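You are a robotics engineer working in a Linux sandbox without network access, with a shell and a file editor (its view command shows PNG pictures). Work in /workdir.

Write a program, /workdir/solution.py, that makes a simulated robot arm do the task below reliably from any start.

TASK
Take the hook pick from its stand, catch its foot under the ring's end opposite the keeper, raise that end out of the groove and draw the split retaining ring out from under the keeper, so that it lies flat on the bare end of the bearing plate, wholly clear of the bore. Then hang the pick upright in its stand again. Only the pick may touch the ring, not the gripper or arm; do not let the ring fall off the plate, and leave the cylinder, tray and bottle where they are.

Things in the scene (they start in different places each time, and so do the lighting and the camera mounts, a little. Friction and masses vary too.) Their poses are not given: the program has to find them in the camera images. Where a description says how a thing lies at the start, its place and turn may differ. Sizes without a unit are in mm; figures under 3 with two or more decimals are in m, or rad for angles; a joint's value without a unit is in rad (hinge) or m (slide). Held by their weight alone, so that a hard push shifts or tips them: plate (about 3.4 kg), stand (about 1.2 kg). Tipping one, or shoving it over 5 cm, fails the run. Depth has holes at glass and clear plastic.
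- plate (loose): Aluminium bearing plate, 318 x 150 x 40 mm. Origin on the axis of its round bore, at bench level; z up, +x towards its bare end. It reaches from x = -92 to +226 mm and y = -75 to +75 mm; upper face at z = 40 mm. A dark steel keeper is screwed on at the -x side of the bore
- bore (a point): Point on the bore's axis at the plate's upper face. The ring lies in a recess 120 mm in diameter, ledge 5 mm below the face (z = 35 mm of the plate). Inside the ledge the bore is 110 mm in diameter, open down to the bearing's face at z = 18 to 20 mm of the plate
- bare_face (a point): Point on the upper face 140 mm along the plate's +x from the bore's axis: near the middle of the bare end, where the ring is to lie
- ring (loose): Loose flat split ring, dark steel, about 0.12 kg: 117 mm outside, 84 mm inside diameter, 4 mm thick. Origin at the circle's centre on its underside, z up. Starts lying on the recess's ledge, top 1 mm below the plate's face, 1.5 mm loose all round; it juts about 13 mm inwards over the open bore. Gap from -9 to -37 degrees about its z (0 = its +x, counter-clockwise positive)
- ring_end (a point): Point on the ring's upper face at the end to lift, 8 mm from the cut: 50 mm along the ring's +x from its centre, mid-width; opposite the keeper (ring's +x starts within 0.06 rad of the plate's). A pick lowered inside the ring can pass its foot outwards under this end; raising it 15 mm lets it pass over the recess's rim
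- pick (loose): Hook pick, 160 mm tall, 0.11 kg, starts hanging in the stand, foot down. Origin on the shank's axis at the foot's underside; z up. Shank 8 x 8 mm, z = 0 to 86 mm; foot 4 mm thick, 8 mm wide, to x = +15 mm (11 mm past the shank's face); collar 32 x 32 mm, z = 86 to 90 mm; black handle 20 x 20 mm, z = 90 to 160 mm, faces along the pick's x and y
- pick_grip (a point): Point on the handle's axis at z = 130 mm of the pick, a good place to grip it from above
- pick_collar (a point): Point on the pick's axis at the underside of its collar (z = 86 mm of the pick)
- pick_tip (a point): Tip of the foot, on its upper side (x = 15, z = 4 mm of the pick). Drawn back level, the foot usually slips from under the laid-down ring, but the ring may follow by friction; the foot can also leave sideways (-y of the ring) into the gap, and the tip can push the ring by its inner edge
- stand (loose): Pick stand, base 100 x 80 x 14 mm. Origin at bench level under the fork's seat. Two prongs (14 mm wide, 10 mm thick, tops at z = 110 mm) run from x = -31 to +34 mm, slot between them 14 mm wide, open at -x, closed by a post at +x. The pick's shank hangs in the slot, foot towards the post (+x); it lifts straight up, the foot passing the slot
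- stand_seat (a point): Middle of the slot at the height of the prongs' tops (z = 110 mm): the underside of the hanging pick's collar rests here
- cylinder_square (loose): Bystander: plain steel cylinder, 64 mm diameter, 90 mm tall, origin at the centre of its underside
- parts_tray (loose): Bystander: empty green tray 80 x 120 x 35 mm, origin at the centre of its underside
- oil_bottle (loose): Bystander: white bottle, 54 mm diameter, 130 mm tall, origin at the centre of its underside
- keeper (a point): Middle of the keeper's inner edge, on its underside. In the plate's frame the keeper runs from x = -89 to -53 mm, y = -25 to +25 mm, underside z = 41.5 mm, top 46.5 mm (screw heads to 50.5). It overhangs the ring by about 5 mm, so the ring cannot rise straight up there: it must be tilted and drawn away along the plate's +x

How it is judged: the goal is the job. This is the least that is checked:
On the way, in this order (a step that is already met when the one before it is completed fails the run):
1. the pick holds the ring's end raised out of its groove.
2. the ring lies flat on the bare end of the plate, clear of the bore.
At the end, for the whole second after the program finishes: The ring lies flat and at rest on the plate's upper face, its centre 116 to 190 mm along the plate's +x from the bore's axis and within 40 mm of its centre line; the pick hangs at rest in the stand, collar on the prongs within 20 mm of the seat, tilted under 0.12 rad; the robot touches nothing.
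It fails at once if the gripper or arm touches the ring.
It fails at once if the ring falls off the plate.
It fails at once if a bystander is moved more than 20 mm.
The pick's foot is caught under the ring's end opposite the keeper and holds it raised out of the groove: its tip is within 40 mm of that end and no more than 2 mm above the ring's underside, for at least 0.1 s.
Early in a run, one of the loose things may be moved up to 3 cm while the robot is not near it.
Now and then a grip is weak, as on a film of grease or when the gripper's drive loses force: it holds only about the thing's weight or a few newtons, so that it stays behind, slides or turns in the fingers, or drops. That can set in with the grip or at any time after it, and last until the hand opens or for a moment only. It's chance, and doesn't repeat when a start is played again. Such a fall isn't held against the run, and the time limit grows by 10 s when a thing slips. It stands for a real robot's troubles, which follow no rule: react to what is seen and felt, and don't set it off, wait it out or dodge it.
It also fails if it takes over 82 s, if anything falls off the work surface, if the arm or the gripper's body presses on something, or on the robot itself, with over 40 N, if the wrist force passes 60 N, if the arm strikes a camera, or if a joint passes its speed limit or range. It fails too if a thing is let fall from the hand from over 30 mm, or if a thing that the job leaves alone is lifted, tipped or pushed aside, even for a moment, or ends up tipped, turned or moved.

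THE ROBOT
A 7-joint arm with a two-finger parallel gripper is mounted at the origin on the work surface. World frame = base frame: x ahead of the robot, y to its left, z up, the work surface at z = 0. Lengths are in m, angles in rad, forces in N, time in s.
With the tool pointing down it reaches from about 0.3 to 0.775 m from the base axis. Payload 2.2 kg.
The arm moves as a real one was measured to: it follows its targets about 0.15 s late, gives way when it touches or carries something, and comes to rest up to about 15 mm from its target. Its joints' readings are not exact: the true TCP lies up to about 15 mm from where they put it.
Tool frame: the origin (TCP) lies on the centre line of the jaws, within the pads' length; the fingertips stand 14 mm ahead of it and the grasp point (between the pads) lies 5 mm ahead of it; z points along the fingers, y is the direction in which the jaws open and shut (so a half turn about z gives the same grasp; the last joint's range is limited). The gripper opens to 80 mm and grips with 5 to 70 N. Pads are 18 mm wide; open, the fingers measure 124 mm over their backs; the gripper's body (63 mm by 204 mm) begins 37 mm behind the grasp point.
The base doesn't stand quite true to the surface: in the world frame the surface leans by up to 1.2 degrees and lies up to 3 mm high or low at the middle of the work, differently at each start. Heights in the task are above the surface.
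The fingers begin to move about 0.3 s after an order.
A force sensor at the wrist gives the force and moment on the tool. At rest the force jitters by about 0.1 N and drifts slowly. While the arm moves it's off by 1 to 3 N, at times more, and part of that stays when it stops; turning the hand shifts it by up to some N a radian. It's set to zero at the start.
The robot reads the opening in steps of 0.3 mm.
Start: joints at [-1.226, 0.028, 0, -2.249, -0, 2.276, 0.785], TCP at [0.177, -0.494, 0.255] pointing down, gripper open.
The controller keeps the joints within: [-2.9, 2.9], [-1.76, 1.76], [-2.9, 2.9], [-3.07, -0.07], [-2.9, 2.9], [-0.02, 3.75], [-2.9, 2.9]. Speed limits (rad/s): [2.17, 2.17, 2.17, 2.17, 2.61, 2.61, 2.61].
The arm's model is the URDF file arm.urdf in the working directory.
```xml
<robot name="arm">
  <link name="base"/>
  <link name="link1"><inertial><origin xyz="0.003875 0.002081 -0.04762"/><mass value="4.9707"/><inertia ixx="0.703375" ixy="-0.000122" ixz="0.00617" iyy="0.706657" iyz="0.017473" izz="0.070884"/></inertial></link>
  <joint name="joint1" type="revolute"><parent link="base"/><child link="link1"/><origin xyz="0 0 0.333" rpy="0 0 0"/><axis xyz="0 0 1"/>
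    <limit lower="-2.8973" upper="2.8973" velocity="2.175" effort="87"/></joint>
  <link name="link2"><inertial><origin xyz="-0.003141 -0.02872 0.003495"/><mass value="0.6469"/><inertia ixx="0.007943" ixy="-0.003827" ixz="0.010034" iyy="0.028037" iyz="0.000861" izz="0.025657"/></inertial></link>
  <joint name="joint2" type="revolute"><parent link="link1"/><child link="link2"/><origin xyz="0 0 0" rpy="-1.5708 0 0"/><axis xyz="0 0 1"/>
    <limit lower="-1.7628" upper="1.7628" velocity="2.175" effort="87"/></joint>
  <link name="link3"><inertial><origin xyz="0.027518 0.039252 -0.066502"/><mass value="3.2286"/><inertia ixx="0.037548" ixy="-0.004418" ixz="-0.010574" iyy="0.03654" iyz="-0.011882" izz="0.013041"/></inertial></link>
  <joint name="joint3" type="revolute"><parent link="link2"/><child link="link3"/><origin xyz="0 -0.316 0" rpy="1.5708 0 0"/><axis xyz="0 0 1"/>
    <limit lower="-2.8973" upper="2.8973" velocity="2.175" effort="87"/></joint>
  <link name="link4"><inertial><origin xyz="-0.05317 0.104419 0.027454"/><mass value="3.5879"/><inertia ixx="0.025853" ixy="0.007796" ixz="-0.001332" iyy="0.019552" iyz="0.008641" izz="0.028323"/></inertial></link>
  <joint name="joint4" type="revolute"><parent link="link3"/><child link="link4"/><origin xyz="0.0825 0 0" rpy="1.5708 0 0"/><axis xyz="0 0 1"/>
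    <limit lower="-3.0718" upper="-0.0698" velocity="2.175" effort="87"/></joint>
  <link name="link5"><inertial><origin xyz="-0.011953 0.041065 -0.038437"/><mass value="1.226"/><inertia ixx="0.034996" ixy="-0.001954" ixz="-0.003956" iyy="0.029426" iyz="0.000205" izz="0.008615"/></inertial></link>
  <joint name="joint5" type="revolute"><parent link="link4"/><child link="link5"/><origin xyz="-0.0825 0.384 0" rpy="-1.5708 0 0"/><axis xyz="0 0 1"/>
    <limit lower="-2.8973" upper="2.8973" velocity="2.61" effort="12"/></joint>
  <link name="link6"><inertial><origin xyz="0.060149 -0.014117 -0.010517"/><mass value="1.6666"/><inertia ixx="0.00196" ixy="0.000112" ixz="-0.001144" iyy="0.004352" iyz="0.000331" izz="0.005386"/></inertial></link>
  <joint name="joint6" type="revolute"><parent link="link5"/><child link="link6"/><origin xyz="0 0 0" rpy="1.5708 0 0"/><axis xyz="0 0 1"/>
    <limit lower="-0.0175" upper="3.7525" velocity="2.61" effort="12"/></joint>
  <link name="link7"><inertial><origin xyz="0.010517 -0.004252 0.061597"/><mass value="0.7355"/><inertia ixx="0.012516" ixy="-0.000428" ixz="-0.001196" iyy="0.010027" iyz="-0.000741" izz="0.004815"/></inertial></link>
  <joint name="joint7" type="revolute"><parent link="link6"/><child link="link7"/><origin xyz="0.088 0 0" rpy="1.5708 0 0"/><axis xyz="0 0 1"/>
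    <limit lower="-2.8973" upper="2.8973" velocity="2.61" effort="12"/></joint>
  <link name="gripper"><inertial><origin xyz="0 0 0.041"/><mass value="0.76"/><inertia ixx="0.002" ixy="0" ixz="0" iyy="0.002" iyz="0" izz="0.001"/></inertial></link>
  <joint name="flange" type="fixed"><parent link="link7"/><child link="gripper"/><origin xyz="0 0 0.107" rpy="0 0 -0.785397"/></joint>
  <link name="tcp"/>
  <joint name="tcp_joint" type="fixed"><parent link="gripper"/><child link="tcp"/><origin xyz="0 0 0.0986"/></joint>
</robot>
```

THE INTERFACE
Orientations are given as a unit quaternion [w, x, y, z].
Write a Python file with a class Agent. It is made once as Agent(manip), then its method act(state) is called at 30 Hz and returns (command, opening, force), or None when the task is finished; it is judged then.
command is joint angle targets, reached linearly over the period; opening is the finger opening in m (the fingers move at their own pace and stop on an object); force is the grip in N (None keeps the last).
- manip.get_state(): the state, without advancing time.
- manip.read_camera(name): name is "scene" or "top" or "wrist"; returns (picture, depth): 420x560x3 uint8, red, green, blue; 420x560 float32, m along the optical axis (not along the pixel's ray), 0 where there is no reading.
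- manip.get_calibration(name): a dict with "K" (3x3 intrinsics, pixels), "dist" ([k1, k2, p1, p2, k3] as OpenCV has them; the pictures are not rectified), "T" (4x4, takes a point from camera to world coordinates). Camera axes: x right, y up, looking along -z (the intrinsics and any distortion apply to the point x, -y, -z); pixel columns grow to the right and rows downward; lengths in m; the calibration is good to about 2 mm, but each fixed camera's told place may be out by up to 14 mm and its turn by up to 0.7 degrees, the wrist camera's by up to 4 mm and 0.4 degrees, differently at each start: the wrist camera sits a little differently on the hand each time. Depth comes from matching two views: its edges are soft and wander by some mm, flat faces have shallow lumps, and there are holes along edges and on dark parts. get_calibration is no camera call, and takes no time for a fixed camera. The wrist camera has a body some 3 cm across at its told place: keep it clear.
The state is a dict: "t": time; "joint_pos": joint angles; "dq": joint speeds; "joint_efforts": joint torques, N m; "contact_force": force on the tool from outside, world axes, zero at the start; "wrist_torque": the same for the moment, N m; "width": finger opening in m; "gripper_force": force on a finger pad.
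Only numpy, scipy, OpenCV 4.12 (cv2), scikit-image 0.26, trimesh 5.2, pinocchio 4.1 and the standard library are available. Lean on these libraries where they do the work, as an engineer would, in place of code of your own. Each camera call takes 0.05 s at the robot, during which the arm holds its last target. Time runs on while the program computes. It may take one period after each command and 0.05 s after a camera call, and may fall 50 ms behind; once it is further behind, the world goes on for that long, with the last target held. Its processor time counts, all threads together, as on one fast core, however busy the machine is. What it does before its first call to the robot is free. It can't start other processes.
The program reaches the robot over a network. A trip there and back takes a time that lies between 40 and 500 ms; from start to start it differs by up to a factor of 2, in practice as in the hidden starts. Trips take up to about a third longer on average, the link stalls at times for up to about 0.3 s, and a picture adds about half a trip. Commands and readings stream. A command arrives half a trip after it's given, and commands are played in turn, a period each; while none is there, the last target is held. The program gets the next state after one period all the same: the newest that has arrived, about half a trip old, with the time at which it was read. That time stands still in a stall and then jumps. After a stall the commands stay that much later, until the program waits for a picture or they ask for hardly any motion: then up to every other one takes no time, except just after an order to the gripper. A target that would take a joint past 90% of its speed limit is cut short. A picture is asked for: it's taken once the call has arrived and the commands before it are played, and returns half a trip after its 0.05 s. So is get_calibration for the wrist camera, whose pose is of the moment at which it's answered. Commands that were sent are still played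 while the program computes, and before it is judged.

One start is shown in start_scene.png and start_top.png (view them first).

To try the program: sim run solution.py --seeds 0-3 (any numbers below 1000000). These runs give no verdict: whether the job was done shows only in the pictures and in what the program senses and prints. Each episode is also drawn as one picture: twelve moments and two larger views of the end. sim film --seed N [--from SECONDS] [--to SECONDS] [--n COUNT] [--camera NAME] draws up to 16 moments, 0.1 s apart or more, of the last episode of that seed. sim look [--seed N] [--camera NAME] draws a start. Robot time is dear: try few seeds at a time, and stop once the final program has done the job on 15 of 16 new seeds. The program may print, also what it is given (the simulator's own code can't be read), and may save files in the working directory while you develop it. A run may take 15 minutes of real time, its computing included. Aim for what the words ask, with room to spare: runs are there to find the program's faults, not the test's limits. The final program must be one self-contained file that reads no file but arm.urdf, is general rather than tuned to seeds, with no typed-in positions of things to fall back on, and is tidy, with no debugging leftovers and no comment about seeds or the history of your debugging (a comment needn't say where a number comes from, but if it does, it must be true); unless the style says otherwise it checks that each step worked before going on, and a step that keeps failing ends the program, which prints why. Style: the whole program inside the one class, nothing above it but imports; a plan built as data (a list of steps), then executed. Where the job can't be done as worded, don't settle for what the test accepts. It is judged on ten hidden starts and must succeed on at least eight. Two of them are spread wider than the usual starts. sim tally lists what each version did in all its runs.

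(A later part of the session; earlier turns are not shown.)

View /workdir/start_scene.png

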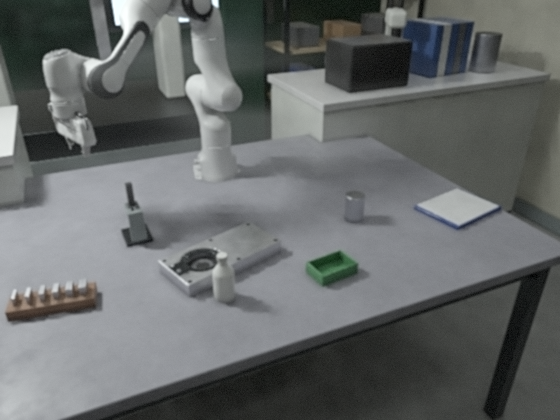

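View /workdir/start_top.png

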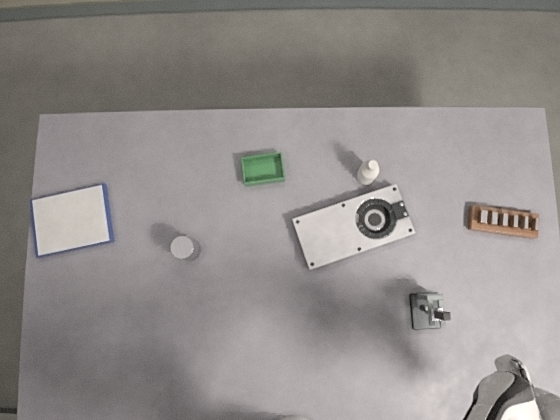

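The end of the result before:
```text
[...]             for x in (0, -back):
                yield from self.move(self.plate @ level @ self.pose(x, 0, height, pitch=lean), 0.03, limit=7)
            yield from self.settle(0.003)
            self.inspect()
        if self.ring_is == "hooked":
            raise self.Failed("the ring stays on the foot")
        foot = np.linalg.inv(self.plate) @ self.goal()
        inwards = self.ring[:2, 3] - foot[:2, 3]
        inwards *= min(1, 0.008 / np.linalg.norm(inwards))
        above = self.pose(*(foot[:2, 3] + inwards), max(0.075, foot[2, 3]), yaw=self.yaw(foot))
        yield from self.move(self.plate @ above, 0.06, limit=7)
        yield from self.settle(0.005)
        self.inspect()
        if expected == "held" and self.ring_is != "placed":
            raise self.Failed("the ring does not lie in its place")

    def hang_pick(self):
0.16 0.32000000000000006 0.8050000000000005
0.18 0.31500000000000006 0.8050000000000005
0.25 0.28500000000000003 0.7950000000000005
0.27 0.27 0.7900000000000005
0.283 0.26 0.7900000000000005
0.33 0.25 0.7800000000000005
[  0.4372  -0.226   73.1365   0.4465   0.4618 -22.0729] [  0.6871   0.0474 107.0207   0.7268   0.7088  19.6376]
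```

```bash
cd /workdir && wc -l solution.py && sed -n 1,700p solution.py
```

```bash
cd /workdir && awk 'length>120{print NR": "$0}' solution.py; sim tally | tail -30
```

```text
1353 solution.py
import collections
import contextlib
import copy
import itertools
import types

import cv2
import numpy as np
import pinocchio as pin
from scipy import ndimage, optimize


class Agent:
    """Draws a split retaining ring out of its bore with a hook pick and hangs the pick up again.

    The top camera finds the things roughly; every contact is placed with the wrist camera, which
    sees the held pick and its target in the same picture. The plan is a list of steps, built from
    what is known of the pick and the ring, and built anew when a step fails or learns otherwise.
    Steps are generators that yield once per control period. Units are m, rad, N and s.
    """

    DT = 1 / 30
    TRIES = 4

    # The arm, modelled as a spring-damper with dry friction in its joints
    Q_LOW = np.array([-2.80, -1.68, -2.80, -2.98, -2.80, 0.08, -2.80])
    Q_HIGH = np.array([2.80, 1.68, 2.80, -0.25, 2.80, 3.65, 2.80])
    JOINT_SPEED = 1.2
    JOINT_SHARE = np.array([1, 1, 0.15, 1, 1, 1, 1])
    TASK_STIFFNESS, JOINT_STIFFNESS = (750, 750, 750, 15, 15, 15), (40, 30, 50, 25, 35, 25, 10)
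    TASK_DAMPING, JOINT_DAMPING = (37, 37, 37, 2, 2, 2), (4, 6, 5, 5, 3, 2, 1)
    FRICTION = np.array([0.55, 1.1, 0.55, 0.82, 0.7, 0.83, 0.42])
    SAG = 2.7  # weight at the flange that the arm does not carry by itself
    EVEN_LAG = 0.06  # the lag left to all joints alike, so that paths stay straight
    DEAD_BAND = np.array([0.0003] * 3 + [0.004] * 3)
    ERROR_CAP = np.array([0.005] * 3 + [0.02] * 3)
    TRIM_GAIN = 1.3

    # Shapes, as boxes (low corner, high corner) in each thing's own frame
    PICK = np.array([[(-10, -10, 90), (10, 10, 160)], [(-16, -16, 86), (16, 16, 90)],
                     [(-4, -4, 0), (4, 4, 86)], [(-4, -4, 0), (15, 4, 4)]]) / 1000
    STAND = np.array([[(-31, 7, 100), (30, 21, 110)], [(-31, -21, 100), (30, -7, 110)],
                      [(30, -21, 14), (46, 21, 110)]]) / 1000
    STAND_BASE = np.array([[(-50, -40, 0), (56, 40, 14)]]) / 1000
    PLATE = np.array([[(-92, -75, 0), (226, 75, 40)]]) / 1000
    KEEPER = np.array([[(-89, -25, 40), (-53, 25, 50.5)]]) / 1000
    HAND = np.array([[(-9, 20, -10), (9, 35, 14)], [(-9, -35, -10), (9, -20, 14)],
                     [(-12, 20, -32), (12, 47, -10)], [(-12, -47, -32), (12, -20, -10)],
                     [(-32, -102, -105), (32, 102, -32)], [(47, -40, -99), (87, 0, -59)],
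                     [(-55, -55, -240), (55, 55, -105)]]) / 1000
    FACE, BEARING, BORE, RECESS = 0.040, 0.019, 0.055, 0.060
    RING_OUTER, RING_INNER, RING_THICK, GAP_MIDDLE = 0.0585, 0.042, 0.004, np.radians(-23)
    TIP, PICK_WEIGHT = 0.015, 1.1
    HANGING = 0.024  # height of the hanging pick's foot

    # How the job is done
    OPEN, GRIP_FORCE = 0.044, 60
    GRIP_HEIGHT = 0.132  # of the TCP on the pick
    CARRY = 0.15  # height of the foot in transit: above the tallest bystander
    UNDER, RAISED = 0.0265, 0.0485  # height of the foot under the ring and holding it up
    HOOKED = 0.0375  # from the ring's centre to the shank's axis
    OFF_GAP = 0.56  # least angle from the gap's middle to the place where the ring is hooked
    RING_GOAL = 0.146  # from the bore's axis
    STRIDE = 0.038  # the ring is drawn this far between two looks
    LEAN = 0.2  # tips the foot down, so that the ring slides off it

    # Ways to grip a fallen pick, best first: degrees between hand and pick, heights on the pick, half turns.
    # To hang it the camera has to see the fork, which limits the angle.
    HANGING_GRASPS = ((0, 45), (0.128, 0.14, 0.118), (0,))
    SHIFTING_GRASPS = ((90, 110, 130), (0.065, 0.11, 0.05, 0.128, 0.035), (0, np.pi))

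    class Failed(Exception):
        """A step did not work."""

    def __init__(self, manip):
        self.manip = manip
        self.model = pin.buildModelFromUrdf("arm.urdf")
        self.data = self.model.createData()
        self.tcp, self.flange = self.model.getFrameId("tcp"), self.model.getFrameId("gripper")
        self.down = self.pose(roll=np.pi)
        self.rays, self.calibration, self.mount = {}, {}, None

        self.state = self.q = self.aim = None
        self.trail, self.forces = collections.deque(maxlen=40), collections.deque(maxlen=6)
        self.lag, self.trimming = 9.0, True
        self.trim, self.heading = np.zeros(7), np.zeros(7)
        self.opening, self.holding = self.OPEN, False
        self.work = np.eye(4)  # the frame that is steered, in the tool frame: the held pick's or the TCP's

        self.plate = self.stand = self.clutter = self.lost_at = None
        self.plate_seen = False  # by the wrist camera
        self.renewed = False  # whether the grip has been renewed since the pick left the stand
        # The pick is "hanging", "held" soundly, "slipping" (to be gripped afresh where it is),
        # "askew" (in the fingers, but only fit to be hung up) or "lost".
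        self.pick_is = "hanging"
        self.foot_turn = 0.0  # of the hanging pick, in the stand's frame
        self.foot_passes = True  # whether its foot is known to lie along the slot
        self.ring_is = "seated"  # or "hooked", "loose", "placed"
        self.ring = self.pose(z=0.035)  # in the plate's frame
        self.script = self.execute()

    def act(self, state):
        self.state = state
        self.forces.append(np.array(state["contact_force"]))
        if self.q is None:
            self.q = self.aim = np.array(state["joint_pos"])
        try:
            if self.holding and state["width"] < 0.014:
                self.lose_pick()
                self.script.throw(self.Failed("the pick has left the fingers"))
            else:
                next(self.script)
        except StopIteration:
            return None
        return self.command(), self.opening, self.GRIP_FORCE

    # ------------------------------------------------------------------ plan

    def make_plan(self):
        """The steps that remain, as far as they can be foreseen."""
        if self.plate is None:
            return [self.survey]
        if self.pick_is == "lost":
            return [self.fetch_pick]
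        if self.pick_is == "slipping":
            return [self.renew_grip]
        if self.pick_is == "askew" or self.ring_is == "placed":
            return [] if self.pick_is == "hanging" else [self.leave_ring, self.hang_pick]
        fetch = [self.take_pick] if self.pick_is == "hanging" else []
        work = {"seated": [self.approach_ring, self.hook_ring, self.raise_ring, self.draw_ring],
                "hooked": [self.draw_ring],
                "loose": [self.approach_ring, self.push_ring]}[self.ring_is]
        return fetch + work + [self.leave_ring, self.hang_pick]

    def execute(self):
        """Run the plan. A step returns True if what it found calls for a new one."""
        failures = collections.Counter()
        plan, interrupted = self.make_plan(), False
        while plan:
            step = plan.pop(0)
            self.say(step.__name__)
            self.trimming = True
            try:
                if interrupted:
                    yield from self.settle(0.005, 0.5)
                surprised, interrupted = (yield from step()), False
            except self.Failed as why:
                self.say(f"{step.__name__} failed: {why}")
                failures[step.__name__] += 1
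                if failures[step.__name__] >= self.TRIES:
                    self.say("giving up: this step keeps failing")
                    return
                surprised = interrupted = True
            if surprised or not plan:
                plan = self.make_plan()
        self.say("done")

    def say(self, text):
        print(f"{self.state['t']:5.1f} s  {text}")

    # ------------------------------------------------------------------ steps

    def survey(self):
        yield
        self.plate, self.stand, self.clutter = self.find_from_above(self.look("top"))

    def take_pick(self):
        above = self.stand @ self.pose(z=self.HANGING + 0.2, yaw=self.foot_turn) @ self.down
        heights = [self.GRIP_HEIGHT]
        if np.linalg.norm(self.offset(self.here(), above) * (1, 1, 1, 0.2, 0.2, 0.2)) > 0.03:
            yield from self.travel(above @ self.pose(-0.005, 0.01, -0.045))
            yield from self.settle(0.01)
            heights.insert(0, 0.19)
        for height in heights:
            pick = self.expect_hanging_pick()
            yield from self.move(pick @ self.pose(z=height) @ self.down, 0.08, limit=8)
            yield from self.settle(0.002)
        yield from self.close_on(pick, "held")
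        self.renewed = False
        if self.grip_is_weak():
            self.let_go("hanging")
            yield from self.await_fingers()
            raise self.Failed("the grip has no force")

        # Square the pick with the slot, then lift it out. Unless the foot is sure to pass, use the open end.
        along = self.local(self.stand, pick[:3, 3])[0]
        way = [(along, 0.028)] + ([(along, 0.122)] if self.foot_passes else [(-0.058, 0.029), (-0.058, 0.122)])
        try:
            for x, z in way:
                yield from self.move(self.stand @ self.pose(x, 0, z, yaw=self.foot_turn), 0.07, limit=6)
        except self.Failed:
            if self.pick_is == "held":
                self.pick_is, self.foot_passes = "askew", False
            raise
        yield from self.settle(0.005)
        view = self.look()
        self.check_grip(view, slack=2)
        if not self.foot_passes:
            self.work = self.work @ self.pose(yaw=self.find_toe(view, self.here(), 0.25))

    def approach_ring(self):
        """Bring the foot just above the ring's opening, measuring plate and ring on the way down."""
        expected = self.ring_is
        if not self.over_plate():
            yield from self.carry(self.plate @ self.hook_frame() @ self.pose(z=0.10))
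        for _ in range(2):
            self.inspect()
            if self.ring_is != expected:
                return True
            goal = self.plate @ self.hook_frame() @ self.pose(0.016, 0, 0.054)
            if np.linalg.norm(self.offset(self.here(), goal)[:3]) < 0.006:
                return False
            yield from self.move(goal, 0.07, limit=6)
            yield from self.settle(0.003)

    def hook_ring(self):
        hook = self.plate @ self.hook_frame()
        reach = min(self.HOOKED, self.BORE - self.TIP - 0.0015 - self.ring[0, 3])
        yield from self.move(hook @ self.pose(0.017, 0, self.UNDER), 0.04, limit=5)
        yield from self.settle()
        yield from self.move(hook @ self.pose(reach, 0, self.UNDER), 0.025, limit=5)
        yield from self.settle()
        self.inspect()
        if self.ring_is != "hooked":
            yield from self.move(hook @ self.pose(0.016, 0, self.UNDER), 0.04)
            yield from self.move(hook @ self.pose(0.016, 0, 0.07), 0.05)
            raise self.Failed("the foot is not under the ring")

    def raise_ring(self):
        goal = self.plate @ self.hook_frame() @ self.pose(self.HOOKED, 0, self.RAISED)
        yield from self.move(goal, 0.025, limit=6)
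        yield from self.settle()
        self.inspect()
        if self.ring_is != "hooked" or (self.ring @ self.pose(0.05))[2, 3] < self.FACE + 0.004:
            raise self.Failed("the ring's end has not come up")

    def draw_ring(self):
        foot = np.linalg.inv(self.plate) @ self.goal()
        yaw = self.yaw(foot)
        if abs(foot[2, 3] - self.RAISED) > 0.003:
            yield from self.move(self.plate @ self.pose(*foot[:2, 3], self.RAISED, yaw=yaw), 0.025, limit=6)
        end = np.array([self.RING_GOAL + self.HOOKED, 0])
        stops = self.strides(foot[:2, 3], end)
        for k, stop in enumerate(stops, 1):
            lean = self.LEAN * (k == len(stops))
            yield from self.move(self.plate @ self.pose(*stop, self.RAISED, pitch=lean, yaw=yaw), 0.04, limit=6)
            yield from self.settle(0.003)
            self.inspect()
            if self.ring_is != "hooked":
                raise self.Failed("the ring has come off the foot")

    def push_ring(self):
        """Slide a ring that lies on the face to its place, with the tip against its inner edge."""
        hook = self.hook_frame()
        lean = self.LEAN / 2
        height = self.FACE + 0.0013 + self.TIP * np.sin(lean)
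        start = hook @ self.pose(self.RING_INNER - self.TIP - 0.007)
        way = np.array([self.RING_GOAL, 0]) - hook[:2, 3]
        end = (self.RING_GOAL, 0) + self.RING_INNER * way / np.linalg.norm(way) - self.TIP * hook[:2, 0]
        for stop in [start[:2, 3], *self.strides(start[:2, 3], end)]:
            goal = self.plate @ self.pose(*stop, height, pitch=lean, yaw=self.yaw(hook))
            yield from self.move(goal, 0.03, limit=7)
            yield from self.settle(0.001, 0.8)
            self.inspect()
            if self.ring_is == "hooked":
                return True
            if np.hypot(*self.local(self.ring, self.tip())[:2]) > self.RING_INNER + 0.006:
                raise self.Failed("the tip has ridden over the ring")

    def leave_ring(self):
        """Lay the ring down, draw the foot back from under it and rise out of it."""
        if not self.over_plate():
            return False
        expected = self.pick_is
        self.inspect()
        for back, lean in ((0.024, self.LEAN), (0.028, 1.7 * self.LEAN)):
            if self.ring_is != "hooked":
                break
            foot = np.linalg.inv(self.plate) @ self.here()
            level = self.pose(*foot[:2, 3], yaw=self.yaw(foot))
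            if np.hypot(*(level @ self.pose(self.TIP))[:2, 3]) < self.BORE:
                lean, height = 0, self.UNDER
            else:
                height = self.FACE + 0.0015 + self.TIP * np.sin(lean)
            for x in (0, -back):
                yield from self.move(self.plate @ level @ self.pose(x, 0, height, pitch=lean), 0.03, limit=7)
            yield from self.settle(0.003)
            self.inspect()
        if self.ring_is == "hooked":
            raise self.Failed("the ring stays on the foot")
        foot = np.linalg.inv(self.plate) @ self.goal()
        inwards = self.ring[:2, 3] - foot[:2, 3]
        inwards *= min(1, 0.008 / np.linalg.norm(inwards))
        above = self.pose(*(foot[:2, 3] + inwards), max(0.075, foot[2, 3]), yaw=self.yaw(foot))
        yield from self.move(self.plate @ above, 0.06, limit=7)
        yield from self.settle(0.005)
        self.inspect()
        if expected == "held" and self.ring_is != "placed":
            raise self.Failed("the ring does not lie in its place")

    def hang_pick(self):
        """Hang the pick up: from above, or through the slot's open end if it is held at a slant."""
        self.pick_is = "askew"
        slanted = self.work[2, 2] > -0.85
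        if slanted:
            self.foot_passes = False
            entry = yield from self.turn_upright()
        else:
            if not self.near_slot():
                reachable = self.posture(self.stand @ self.pose(z=0.125) @ np.linalg.inv(self.work)) is not None
< truncated lines 312-416 >
            self.check_grip(view, tolerate=True)
            self.stand = self.track_stand(view, self.stand, (1, 2), 0.015) if slanted else self.find_stand(view)
            error = np.linalg.inv(self.stand @ entry) @ self.here()
            x, y, z = error[:3, 3]
            if z < -0.009 or (abs(x) < 0.005 and abs(y) < 0.0015 and z < 0.004 and error[2, 2] > 0.999):
                return
            yield from self.move(self.stand @ entry, 0.05, limit=6)
            yield from self.settle(0.001)

    def seat_pick(self, entry, slanted):
        """Take the pick along the slot until its collar is on the prongs; backs out if that goes wrong."""
        seat = self.pose(z=self.HANGING, yaw=self.foot_turn)
        stops = [(0, 0.006)]
        if slanted:
            stops.insert(0, (-0.022, 0.006))
        elif self.local(self.stand, self.here()[:3, 3])[2] > 0.08:
            stops.insert(0, (0, 0.05))
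        try:
            for x, z in stops:
                yield from self.move(self.stand @ self.pose(x, 0, z) @ seat, 0.03 if slanted else 0.055, limit=4)
                yield from self.settle(0.002, 0.6)
                view = self.look()
                self.check_grip(view, tolerate=True)
                self.stand = self.track_stand(view, self.stand, (1, 2), 0.008)
            if np.linalg.norm(self.offset(self.here(), self.stand @ seat)[:3]) > 0.018:
                raise self.Failed("the pick has not gone into the slot")
        except self.Failed:
            if self.holding:
                yield from self.move(self.stand @ entry @ self.pose(z=0.005), 0.05)
            raise
        yield from self.move(self.stand @ seat, 0.015)
        yield from self.settle(0.0015, 0.6)

    def close_on(self, pick, then):
        self.opening = 0.0
        yield from self.await_fingers()
        if not 0.017 < self.state["width"] < 0.023:
            self.lost_at = (pick @ self.pose(z=0.08))[:3, 3]
            self.let_go("lost")
            yield from self.await_fingers()
            raise self.Failed("the fingers have not closed on the handle")
        # The jaws centre the handle and turn it square to themselves.
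        work = np.linalg.inv(self.forward(self.state["joint_pos"])) @ pick
        handle = (work @ self.pose(z=0.128))[:3, 3] * (1, 0, 1)
        side = work[:3, np.abs(work[1, :2]).argmax()]
        work = self.shifted(work, np.r_[0, 0, 0, np.cross(side * np.sign(side[1]), (0, 1, 0))])
        work[:3, 3] = handle - 0.128 * work[:3, 2]
        self.work, self.holding, self.pick_is = work, True, then

    def let_go(self, then):
        self.opening, self.holding, self.pick_is, self.work = self.OPEN, False, then, np.eye(4)
        if self.ring_is == "hooked":
            self.ring_is = "loose"

    def lose_pick(self):
        self.lost_at = (self.here() @ self.pose(z=0.08))[:3, 3]
        self.let_go("lost")

    def grip_is_weak(self):
        return self.state["gripper_force"] < self.GRIP_FORCE / 4

    def check_grip(self, view, slack=1, tolerate=False):
        """Measure the pick in the fingers; fails if it has moved there or is held weakly, unless that is tolerated."""
        before, self.work = self.work, self.find_held_pick(view)
        change = self.offset(before @ self.pose(z=0.128), self.work @ self.pose(z=0.128))
        slid, turned = np.linalg.norm(change[:3]), np.linalg.norm(change[3:])
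        if slid > 0.003 * slack or turned > 0.04 * slack:
            news = f"the pick has slid {1000 * slid:.0f} mm and turned {turned:.2f} rad in the fingers"
        else:
            self.work = self.shifted(before, 0.4 * self.offset(before, self.work))
            if tolerate or not self.grip_is_weak():
                return
            news = "the grip has lost its force"
        if tolerate:
            self.say(news)
            return
        can_stand = self.over_plate() and not self.renewed and self.headroom() < 0.04
        self.pick_is = "slipping" if can_stand else "askew"
        raise self.Failed(news)

    def inspect(self):
        """Look at the pick, the plate and the ring, and judge how the ring lies."""
        view = self.look()
        if self.ring_is == "seated" and self.tip()[2] > self.FACE:
            self.plate = self.find_plate(view)
            self.plate_seen = True
        else:
            self.plate = self.level_plate(view)
        self.check_grip(view, tolerate=self.pick_is == "askew")
        self.ring = self.find_ring(view)
        x, y, z = self.ring[:3, 3]
        tip = self.local(self.ring, self.tip())
        flat = abs(z - self.FACE) < 0.002 and self.ring[2, 2] > np.cos(0.03)
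        if self.RING_INNER + 0.002 < np.hypot(*tip[:2]) < 0.065 and tip[2] < 0.002:
            self.ring_is = "hooked"
        elif np.hypot(x, y) < 0.008:
            self.ring_is = "seated"
        elif flat and abs(x - self.RING_GOAL) < 0.021 and abs(y) < 0.018:
            self.ring_is = "placed"
        else:
            self.ring_is = "loose"

    def tip(self):
        """The upper edge of the foot's tip, in the plate's frame."""
        return self.local(self.plate, (self.here() @ self.pose(self.TIP, 0, 0.004))[:3, 3])

    def over_plate(self):
        foot = self.local(self.plate, self.here()[:3, 3])
        return self.holding and foot[2] < 0.115 and self.outside(self.PLATE[..., :2], foot[:2]) < 0

    def headroom(self):
        """How far the foot is above the plate's face or the bearing; infinite where it has no level place to stand."""
        foot = np.linalg.inv(self.plate) @ self.here()
        ends = self.world(foot, np.array([(-0.004, 0, 0), (self.TIP, 0, 0)]))
        radius = np.hypot(ends[:, 0], ends[:, 1])
        if radius.max() < self.BORE + 0.001:
            return ends[:, 2].min() - self.BEARING
        return ends[:, 2].min() - self.FACE if radius.min() > self.RECESS + 0.002 else np.inf

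    def near_slot(self):
        foot = self.local(self.stand, self.here()[:3, 3])
        return np.hypot(*foot[:2]) < 0.04 and foot[2] < 0.14

    def hook_frame(self):
        """In the plate's frame: at the ring's centre, facing the way it has to go as nearly as its gap allows."""
        x, y = self.ring[:2, 3]
        way = np.arctan2(-y, self.RING_GOAL - x)
        gap = self.yaw(self.ring) + self.GAP_MIDDLE
        off = (way - gap + np.pi) % (2 * np.pi) - np.pi
        return self.pose(x, y, yaw=gap + np.copysign(max(abs(off), self.OFF_GAP), off))

    def strides(self, start, end):
        count = max(1, round(np.linalg.norm(end - start) / self.STRIDE))
        return np.linspace(start, end, count + 1)[1:]

    def obstacles(self, view, pick):
        """Points on all that is around a fallen pick, dense close to it."""
        smooth = cv2.morphologyEx(view.depth, cv2.MORPH_GRADIENT, np.ones((3, 3))) < 0.008  # not smeared by an edge
        points = view.points[::2, ::2][self.scenery_mask(view) & smooth[::2, ::2]]
        points = points[points[:, 2] < self.CARRY + 0.01]
        apart = self.distance(self.PICK, self.local(pick, points))[0]
        raised = self.local(self.bench(view), points)[:, 2] > 0.005
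        groups = ((apart > 0.008) & (apart < 0.035), (apart >= 0.035) & raised, (apart >= 0.035) & ~raised)
        seen = [self.thin(points[group], count) for group, count in zip(groups, (1500, 1500, 600))]
        stand = np.vstack([np.stack(np.meshgrid(*np.linspace(*box, 5).T), -1).reshape(-1, 3) for box in self.STAND])
        return np.vstack([*seen, self.world(self.stand, stand), self.bystanders()])

    def bystanders(self):
        """Points on the tall things other than the stand, as the top camera saw them."""
        apart = np.linalg.norm(self.clutter[:, :2] - self.stand[:2, 3], axis=1) > 0.09
        return self.thin(self.clutter[apart & (self.clutter[:, 2] > 0.06)], 300)

    def clearance(self, boxes, frames, obstacles):
        return min(self.distance(boxes, self.local(T, obstacles))[0].min(initial=1) for T in frames)

    def choose_grasp(self, obstacles, pick, grasps):
        """The first TCP pose on a fallen pick that is within reach and clear of everything, or None."""
        tilts, heights, flips = grasps
        for tilt, back, height, quarter, flip in itertools.product(tilts, (0.005, 0.008, 0.011), heights, range(4), flips):
            grasp = (self.pose(z=height, yaw=quarter * np.pi / 2) @ self.down
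                     @ self.pose(pitch=-np.radians(tilt)) @ self.pose(z=-back, yaw=flip))
            tool = pick @ grasp
            if tool[2, 2] > -0.6 or abs(tool[2, 1]) > 0.6 or (tilt == 0 and (quarter or height < 0.125)):
                continue
            way = [tool, tool @ self.pose(z=-0.03), tool @ self.pose(0.02, 0, -0.06)]
            if (all(self.clearance(self.HAND, [T], obstacles) > 0.003 for T in way)
                    and self.posture(way[2], self.down_and_up(tool)) is not None):
                return grasp
        return None

    def down_and_up(self, tool):
        return [tool, self.pose(z=0.15) @ tool]

    def reach_for(self, pick, grasp):
        """Put the open fingers around a fallen pick after a closer look; gives that picture and the pick's pose."""
        yield from self.swing(pick @ grasp @ self.pose(0.02, 0, -0.06), self.down_and_up(pick @ grasp))
        yield from self.settle(0.003)
        view = self.look()
        pick = self.refit_pick(view, pick)
        for back, speed, tolerance in ((0.022, 0.06, 0.0025), (0, 0.03, 0.0015)):
            yield from self.move(pick @ grasp @ self.pose(z=-back), speed, limit=7)
            yield from self.settle(tolerance)
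        return view, pick

    def choose_place(self, view, obstacles, pick, grasp):
        """A pose on bare bench, close to a lying pick's, in which it can be gripped for hanging; or None."""
        bench = self.bench(view)
        axis = self.local(bench, self.world(pick, np.outer((0, 0.088, 0.16), (0, 0, 1))))
        sink = np.min(axis[:, 2] - (0.004, 0.016, 0.010))
        pivot = self.set_on(bench, self.pose(*(pick @ grasp)[:3, 3]))
        cover = np.array([(x, y, z) for x in (-0.02, 0.02) for y in (-0.02, 0.02) for z in np.linspace(-0.015, 0.175, 13)])
        tall = obstacles[self.local(bench, obstacles)[:, 2] > 0.05]
        tall = np.vstack([self.thin(tall, 300) + step for step in 0.02 * np.vstack([np.eye(3), -np.eye(3)])])
        padded = np.vstack([obstacles, tall])

        def moved(x, y, z, turn):
            return pivot @ self.pose(x, y, z, yaw=turn) @ np.linalg.inv(pivot) @ pick

        for reach, turn, bearing in itertools.product((0.06, 0.11, 0.16), (0, 0.6, -0.6, 1.2, -1.2),
                                                      np.radians(np.arange(0, 360, 30))):
            x, y = reach * np.cos(bearing), reach * np.sin(bearing)
            place = moved(x, y, -sink, turn)
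            ground = self.world(bench, self.local(bench, self.world(place, cover)) * (1, 1, 0))
            beside = self.distance(self.PICK, self.local(pick, ground))[0] > 0.025
            if np.sum(self.sample(view, ground)[1][beside] < -0.006) > 1:
                continue
            way = [moved(u * x, u * y, 0.025, u * turn) for u in (0.25, 0.5, 0.75, 1)]
            if (self.clearance(self.PICK, way, obstacles) > 0.004
                    and self.clearance(self.HAND, [T @ grasp for T in way + [place]], obstacles) > 0.002
                    and self.choose_grasp(padded, place, ((45,), (0.128,), (0,))) is not None
                    and self.posture(pick @ grasp, [way[1] @ grasp, place @ grasp], stretch=1.8) is not None):
                return place
        return None

    def shift_pick(self, view, obstacles, pick):
        """Move a pick that cannot be gripped for hanging as it lies."""
        grasp = self.choose_grasp(obstacles, pick, self.SHIFTING_GRASPS)
        place = None if grasp is None else self.choose_place(view, obstacles, pick, grasp)
        if place is None:
            raise self.Failed("there is no room to grip the fallen pick")
        yield from self.reach_for(pick, grasp)
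        self.opening = 0.0
        yield from self.await_fingers()
        start = self.goal()
        end = self.shifted(start, self.offset(pick @ grasp, place @ grasp))
        high = max(start[2, 3], end[2, 3]) + 0.025
        try:
            for stop in (start, end):
                yield from self.move(self.pose(z=high - stop[2, 3]) @ stop, 0.08, limit=8)
            yield from self.move(self.pose(z=0.003) @ end, 0.05, limit=8)
            yield from self.settle(0.002)
            self.lost_at = (place @ self.pose(z=0.08))[:3, 3]
        finally:
            self.opening = self.OPEN
        yield from self.await_fingers()

    def turn_upright(self):
        """Bring a pick that is held at a slant upright before the slot's open end; gives that pose."""
        options = []
        for turn in (0, np.pi / 2, -np.pi / 2, np.pi):
            entry = self.pose(-0.055, 0, 0.03, yaw=turn)
            seat = self.stand @ self.pose(z=self.HANGING, yaw=turn)
            start, end = (T @ np.linalg.inv(self.work) for T in (self.stand @ self.pose(-0.01) @ entry, seat))
            onwards = [end, end @ self.pose(z=-0.06), self.pose(z=0.13) @ start]
            q = self.posture(start, onwards)
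            if (q is not None and self.clearance(self.HAND, [start, end], self.bystanders()) > 0.025
                    and self.posture(seat @ self.pose(z=0.2) @ self.down) is not None):
                options.append((self.strain(q) + abs(np.sin(turn)), turn, entry, onwards))
        if not options:
            raise self.Failed("the stand cannot be reached with this grip")
        _, self.foot_turn, entry, onwards = min(options, key=lambda option: option[0])
        if np.linalg.norm(self.offset(self.here(), self.stand @ entry)) > 0.1:
            yield from self.swing(self.stand @ self.pose(-0.01) @ entry, onwards)
            yield from self.settle(0.004)
        return entry

    # ------------------------------------------------------------------ motions

    def wait(self, seconds):
        for _ in range(round(seconds / self.DT)):
            yield

    def ease(self, seconds):
        u = np.linspace(0, 1, int(np.ceil(seconds / self.DT)) + 1)[1:]
        return u * u * (3 - 2 * u)

    def glide(self, end):
        """Move in joint space."""
        start = self.q
        span = np.abs((end - start) * (1, 1, 1, 1, 0.9, 0.9, 0.75)).max()
        for u in self.ease(max(span / 0.8, 1.6 * np.sqrt(span), 0.2)):
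            self.q = start + u * (end - start)
            yield

    def travel(self, goal):
        """Move far through free space, the hand pointing down."""
        end = self.posture(goal @ np.linalg.inv(self.work))
        if end is None:
            raise self.Failed("a pose is out of reach")
        yield from self.glide(end)

    def carry(self, goal):
        """Take the pick up, across and down to a pose."""
        start = self.goal()
        yield from self.move(self.pose(z=max(0.0, self.CARRY - start[2, 3])) @ start, 0.15)
```

```text
574:         for tilt, back, height, quarter, flip in itertools.product(tilts, (0.005, 0.008, 0.011), heights, range(4), flips):
606:         cover = np.array([(x, y, z) for x in (-0.02, 0.02) for y in (-0.02, 0.02) for z in np.linspace(-0.015, 0.175, 13)])
1258:         points = points[(np.abs(p[:, 1]) < np.where(p[:, 2] < 0.018, 0.007, 0.018)) & (np.linalg.norm(p, axis=1) < 0.115)]
1347:         """The turn about the pick's axis that brings its foot to where enough of it is seen, or else to where it is hidden."""
1351:         confirmed, refuted, whole = np.transpose([self.evidence(view, toe, pick @ self.pose(yaw=turn)) for turn in turns])
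versions 1-12: 26 runs
version 13, d1.py: 1 runs, on seeds 20; peak wrist force 6 N, highest fall 1 mm, largest shift of a thing to be left alone 0 mm
version 14, d2.py: 1 runs, on seeds 21; peak wrist force 4 N, highest fall 0 mm, largest shift of a thing to be left alone 0 mm
version 15, d3.py: 1 runs, on seeds 22; peak wrist force 10 N, highest fall 1 mm, largest shift of a thing to be left alone 7 mm
version 16, d3.py: 1 runs, on seeds 22; peak wrist force 9 N, highest fall 1 mm, largest shift of a thing to be left alone 0 mm
version 17, d1.py: 1 runs, on seeds 23; peak wrist force 3 N, highest fall 108 mm, largest shift of a thing to be left alone 0 mm
version 18, d2.py: 1 runs, on seeds 24; peak wrist force 4 N, highest fall 0 mm, largest shift of a thing to be left alone 0 mm
version 19, d1.py: 1 runs, on seeds 23; peak wrist force 3 N, highest fall 78 mm, largest shift of a thing to be left alone 0 mm
version 20, d2.py: 1 runs, on seeds 16; peak wrist force 3 N, highest fall 99 mm, largest shift of a thing to be left alone 0 mm
version 21, d1.py: 1 runs, on seeds 23; peak wrist force 3 N, highest fall 86 mm, largest shift of a thing to be left alone 0 mm
version 22, d2.py: 1 runs, on seeds 16; peak wrist force 3 N, highest fall 104 mm, largest shift of a thing to be left alone 0 mm
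version 23, d1.py: 1 runs, on seeds 23; peak wrist force 7 N, highest fall 94 mm, largest shift of a thing to be left alone 0 mm
version 24, d2.py: 1 runs, on seeds 16; peak wrist force 3 N, highest fall 111 mm, largest shift of a thing to be left alone 0 mm
The program as it stands hasn't run.
```

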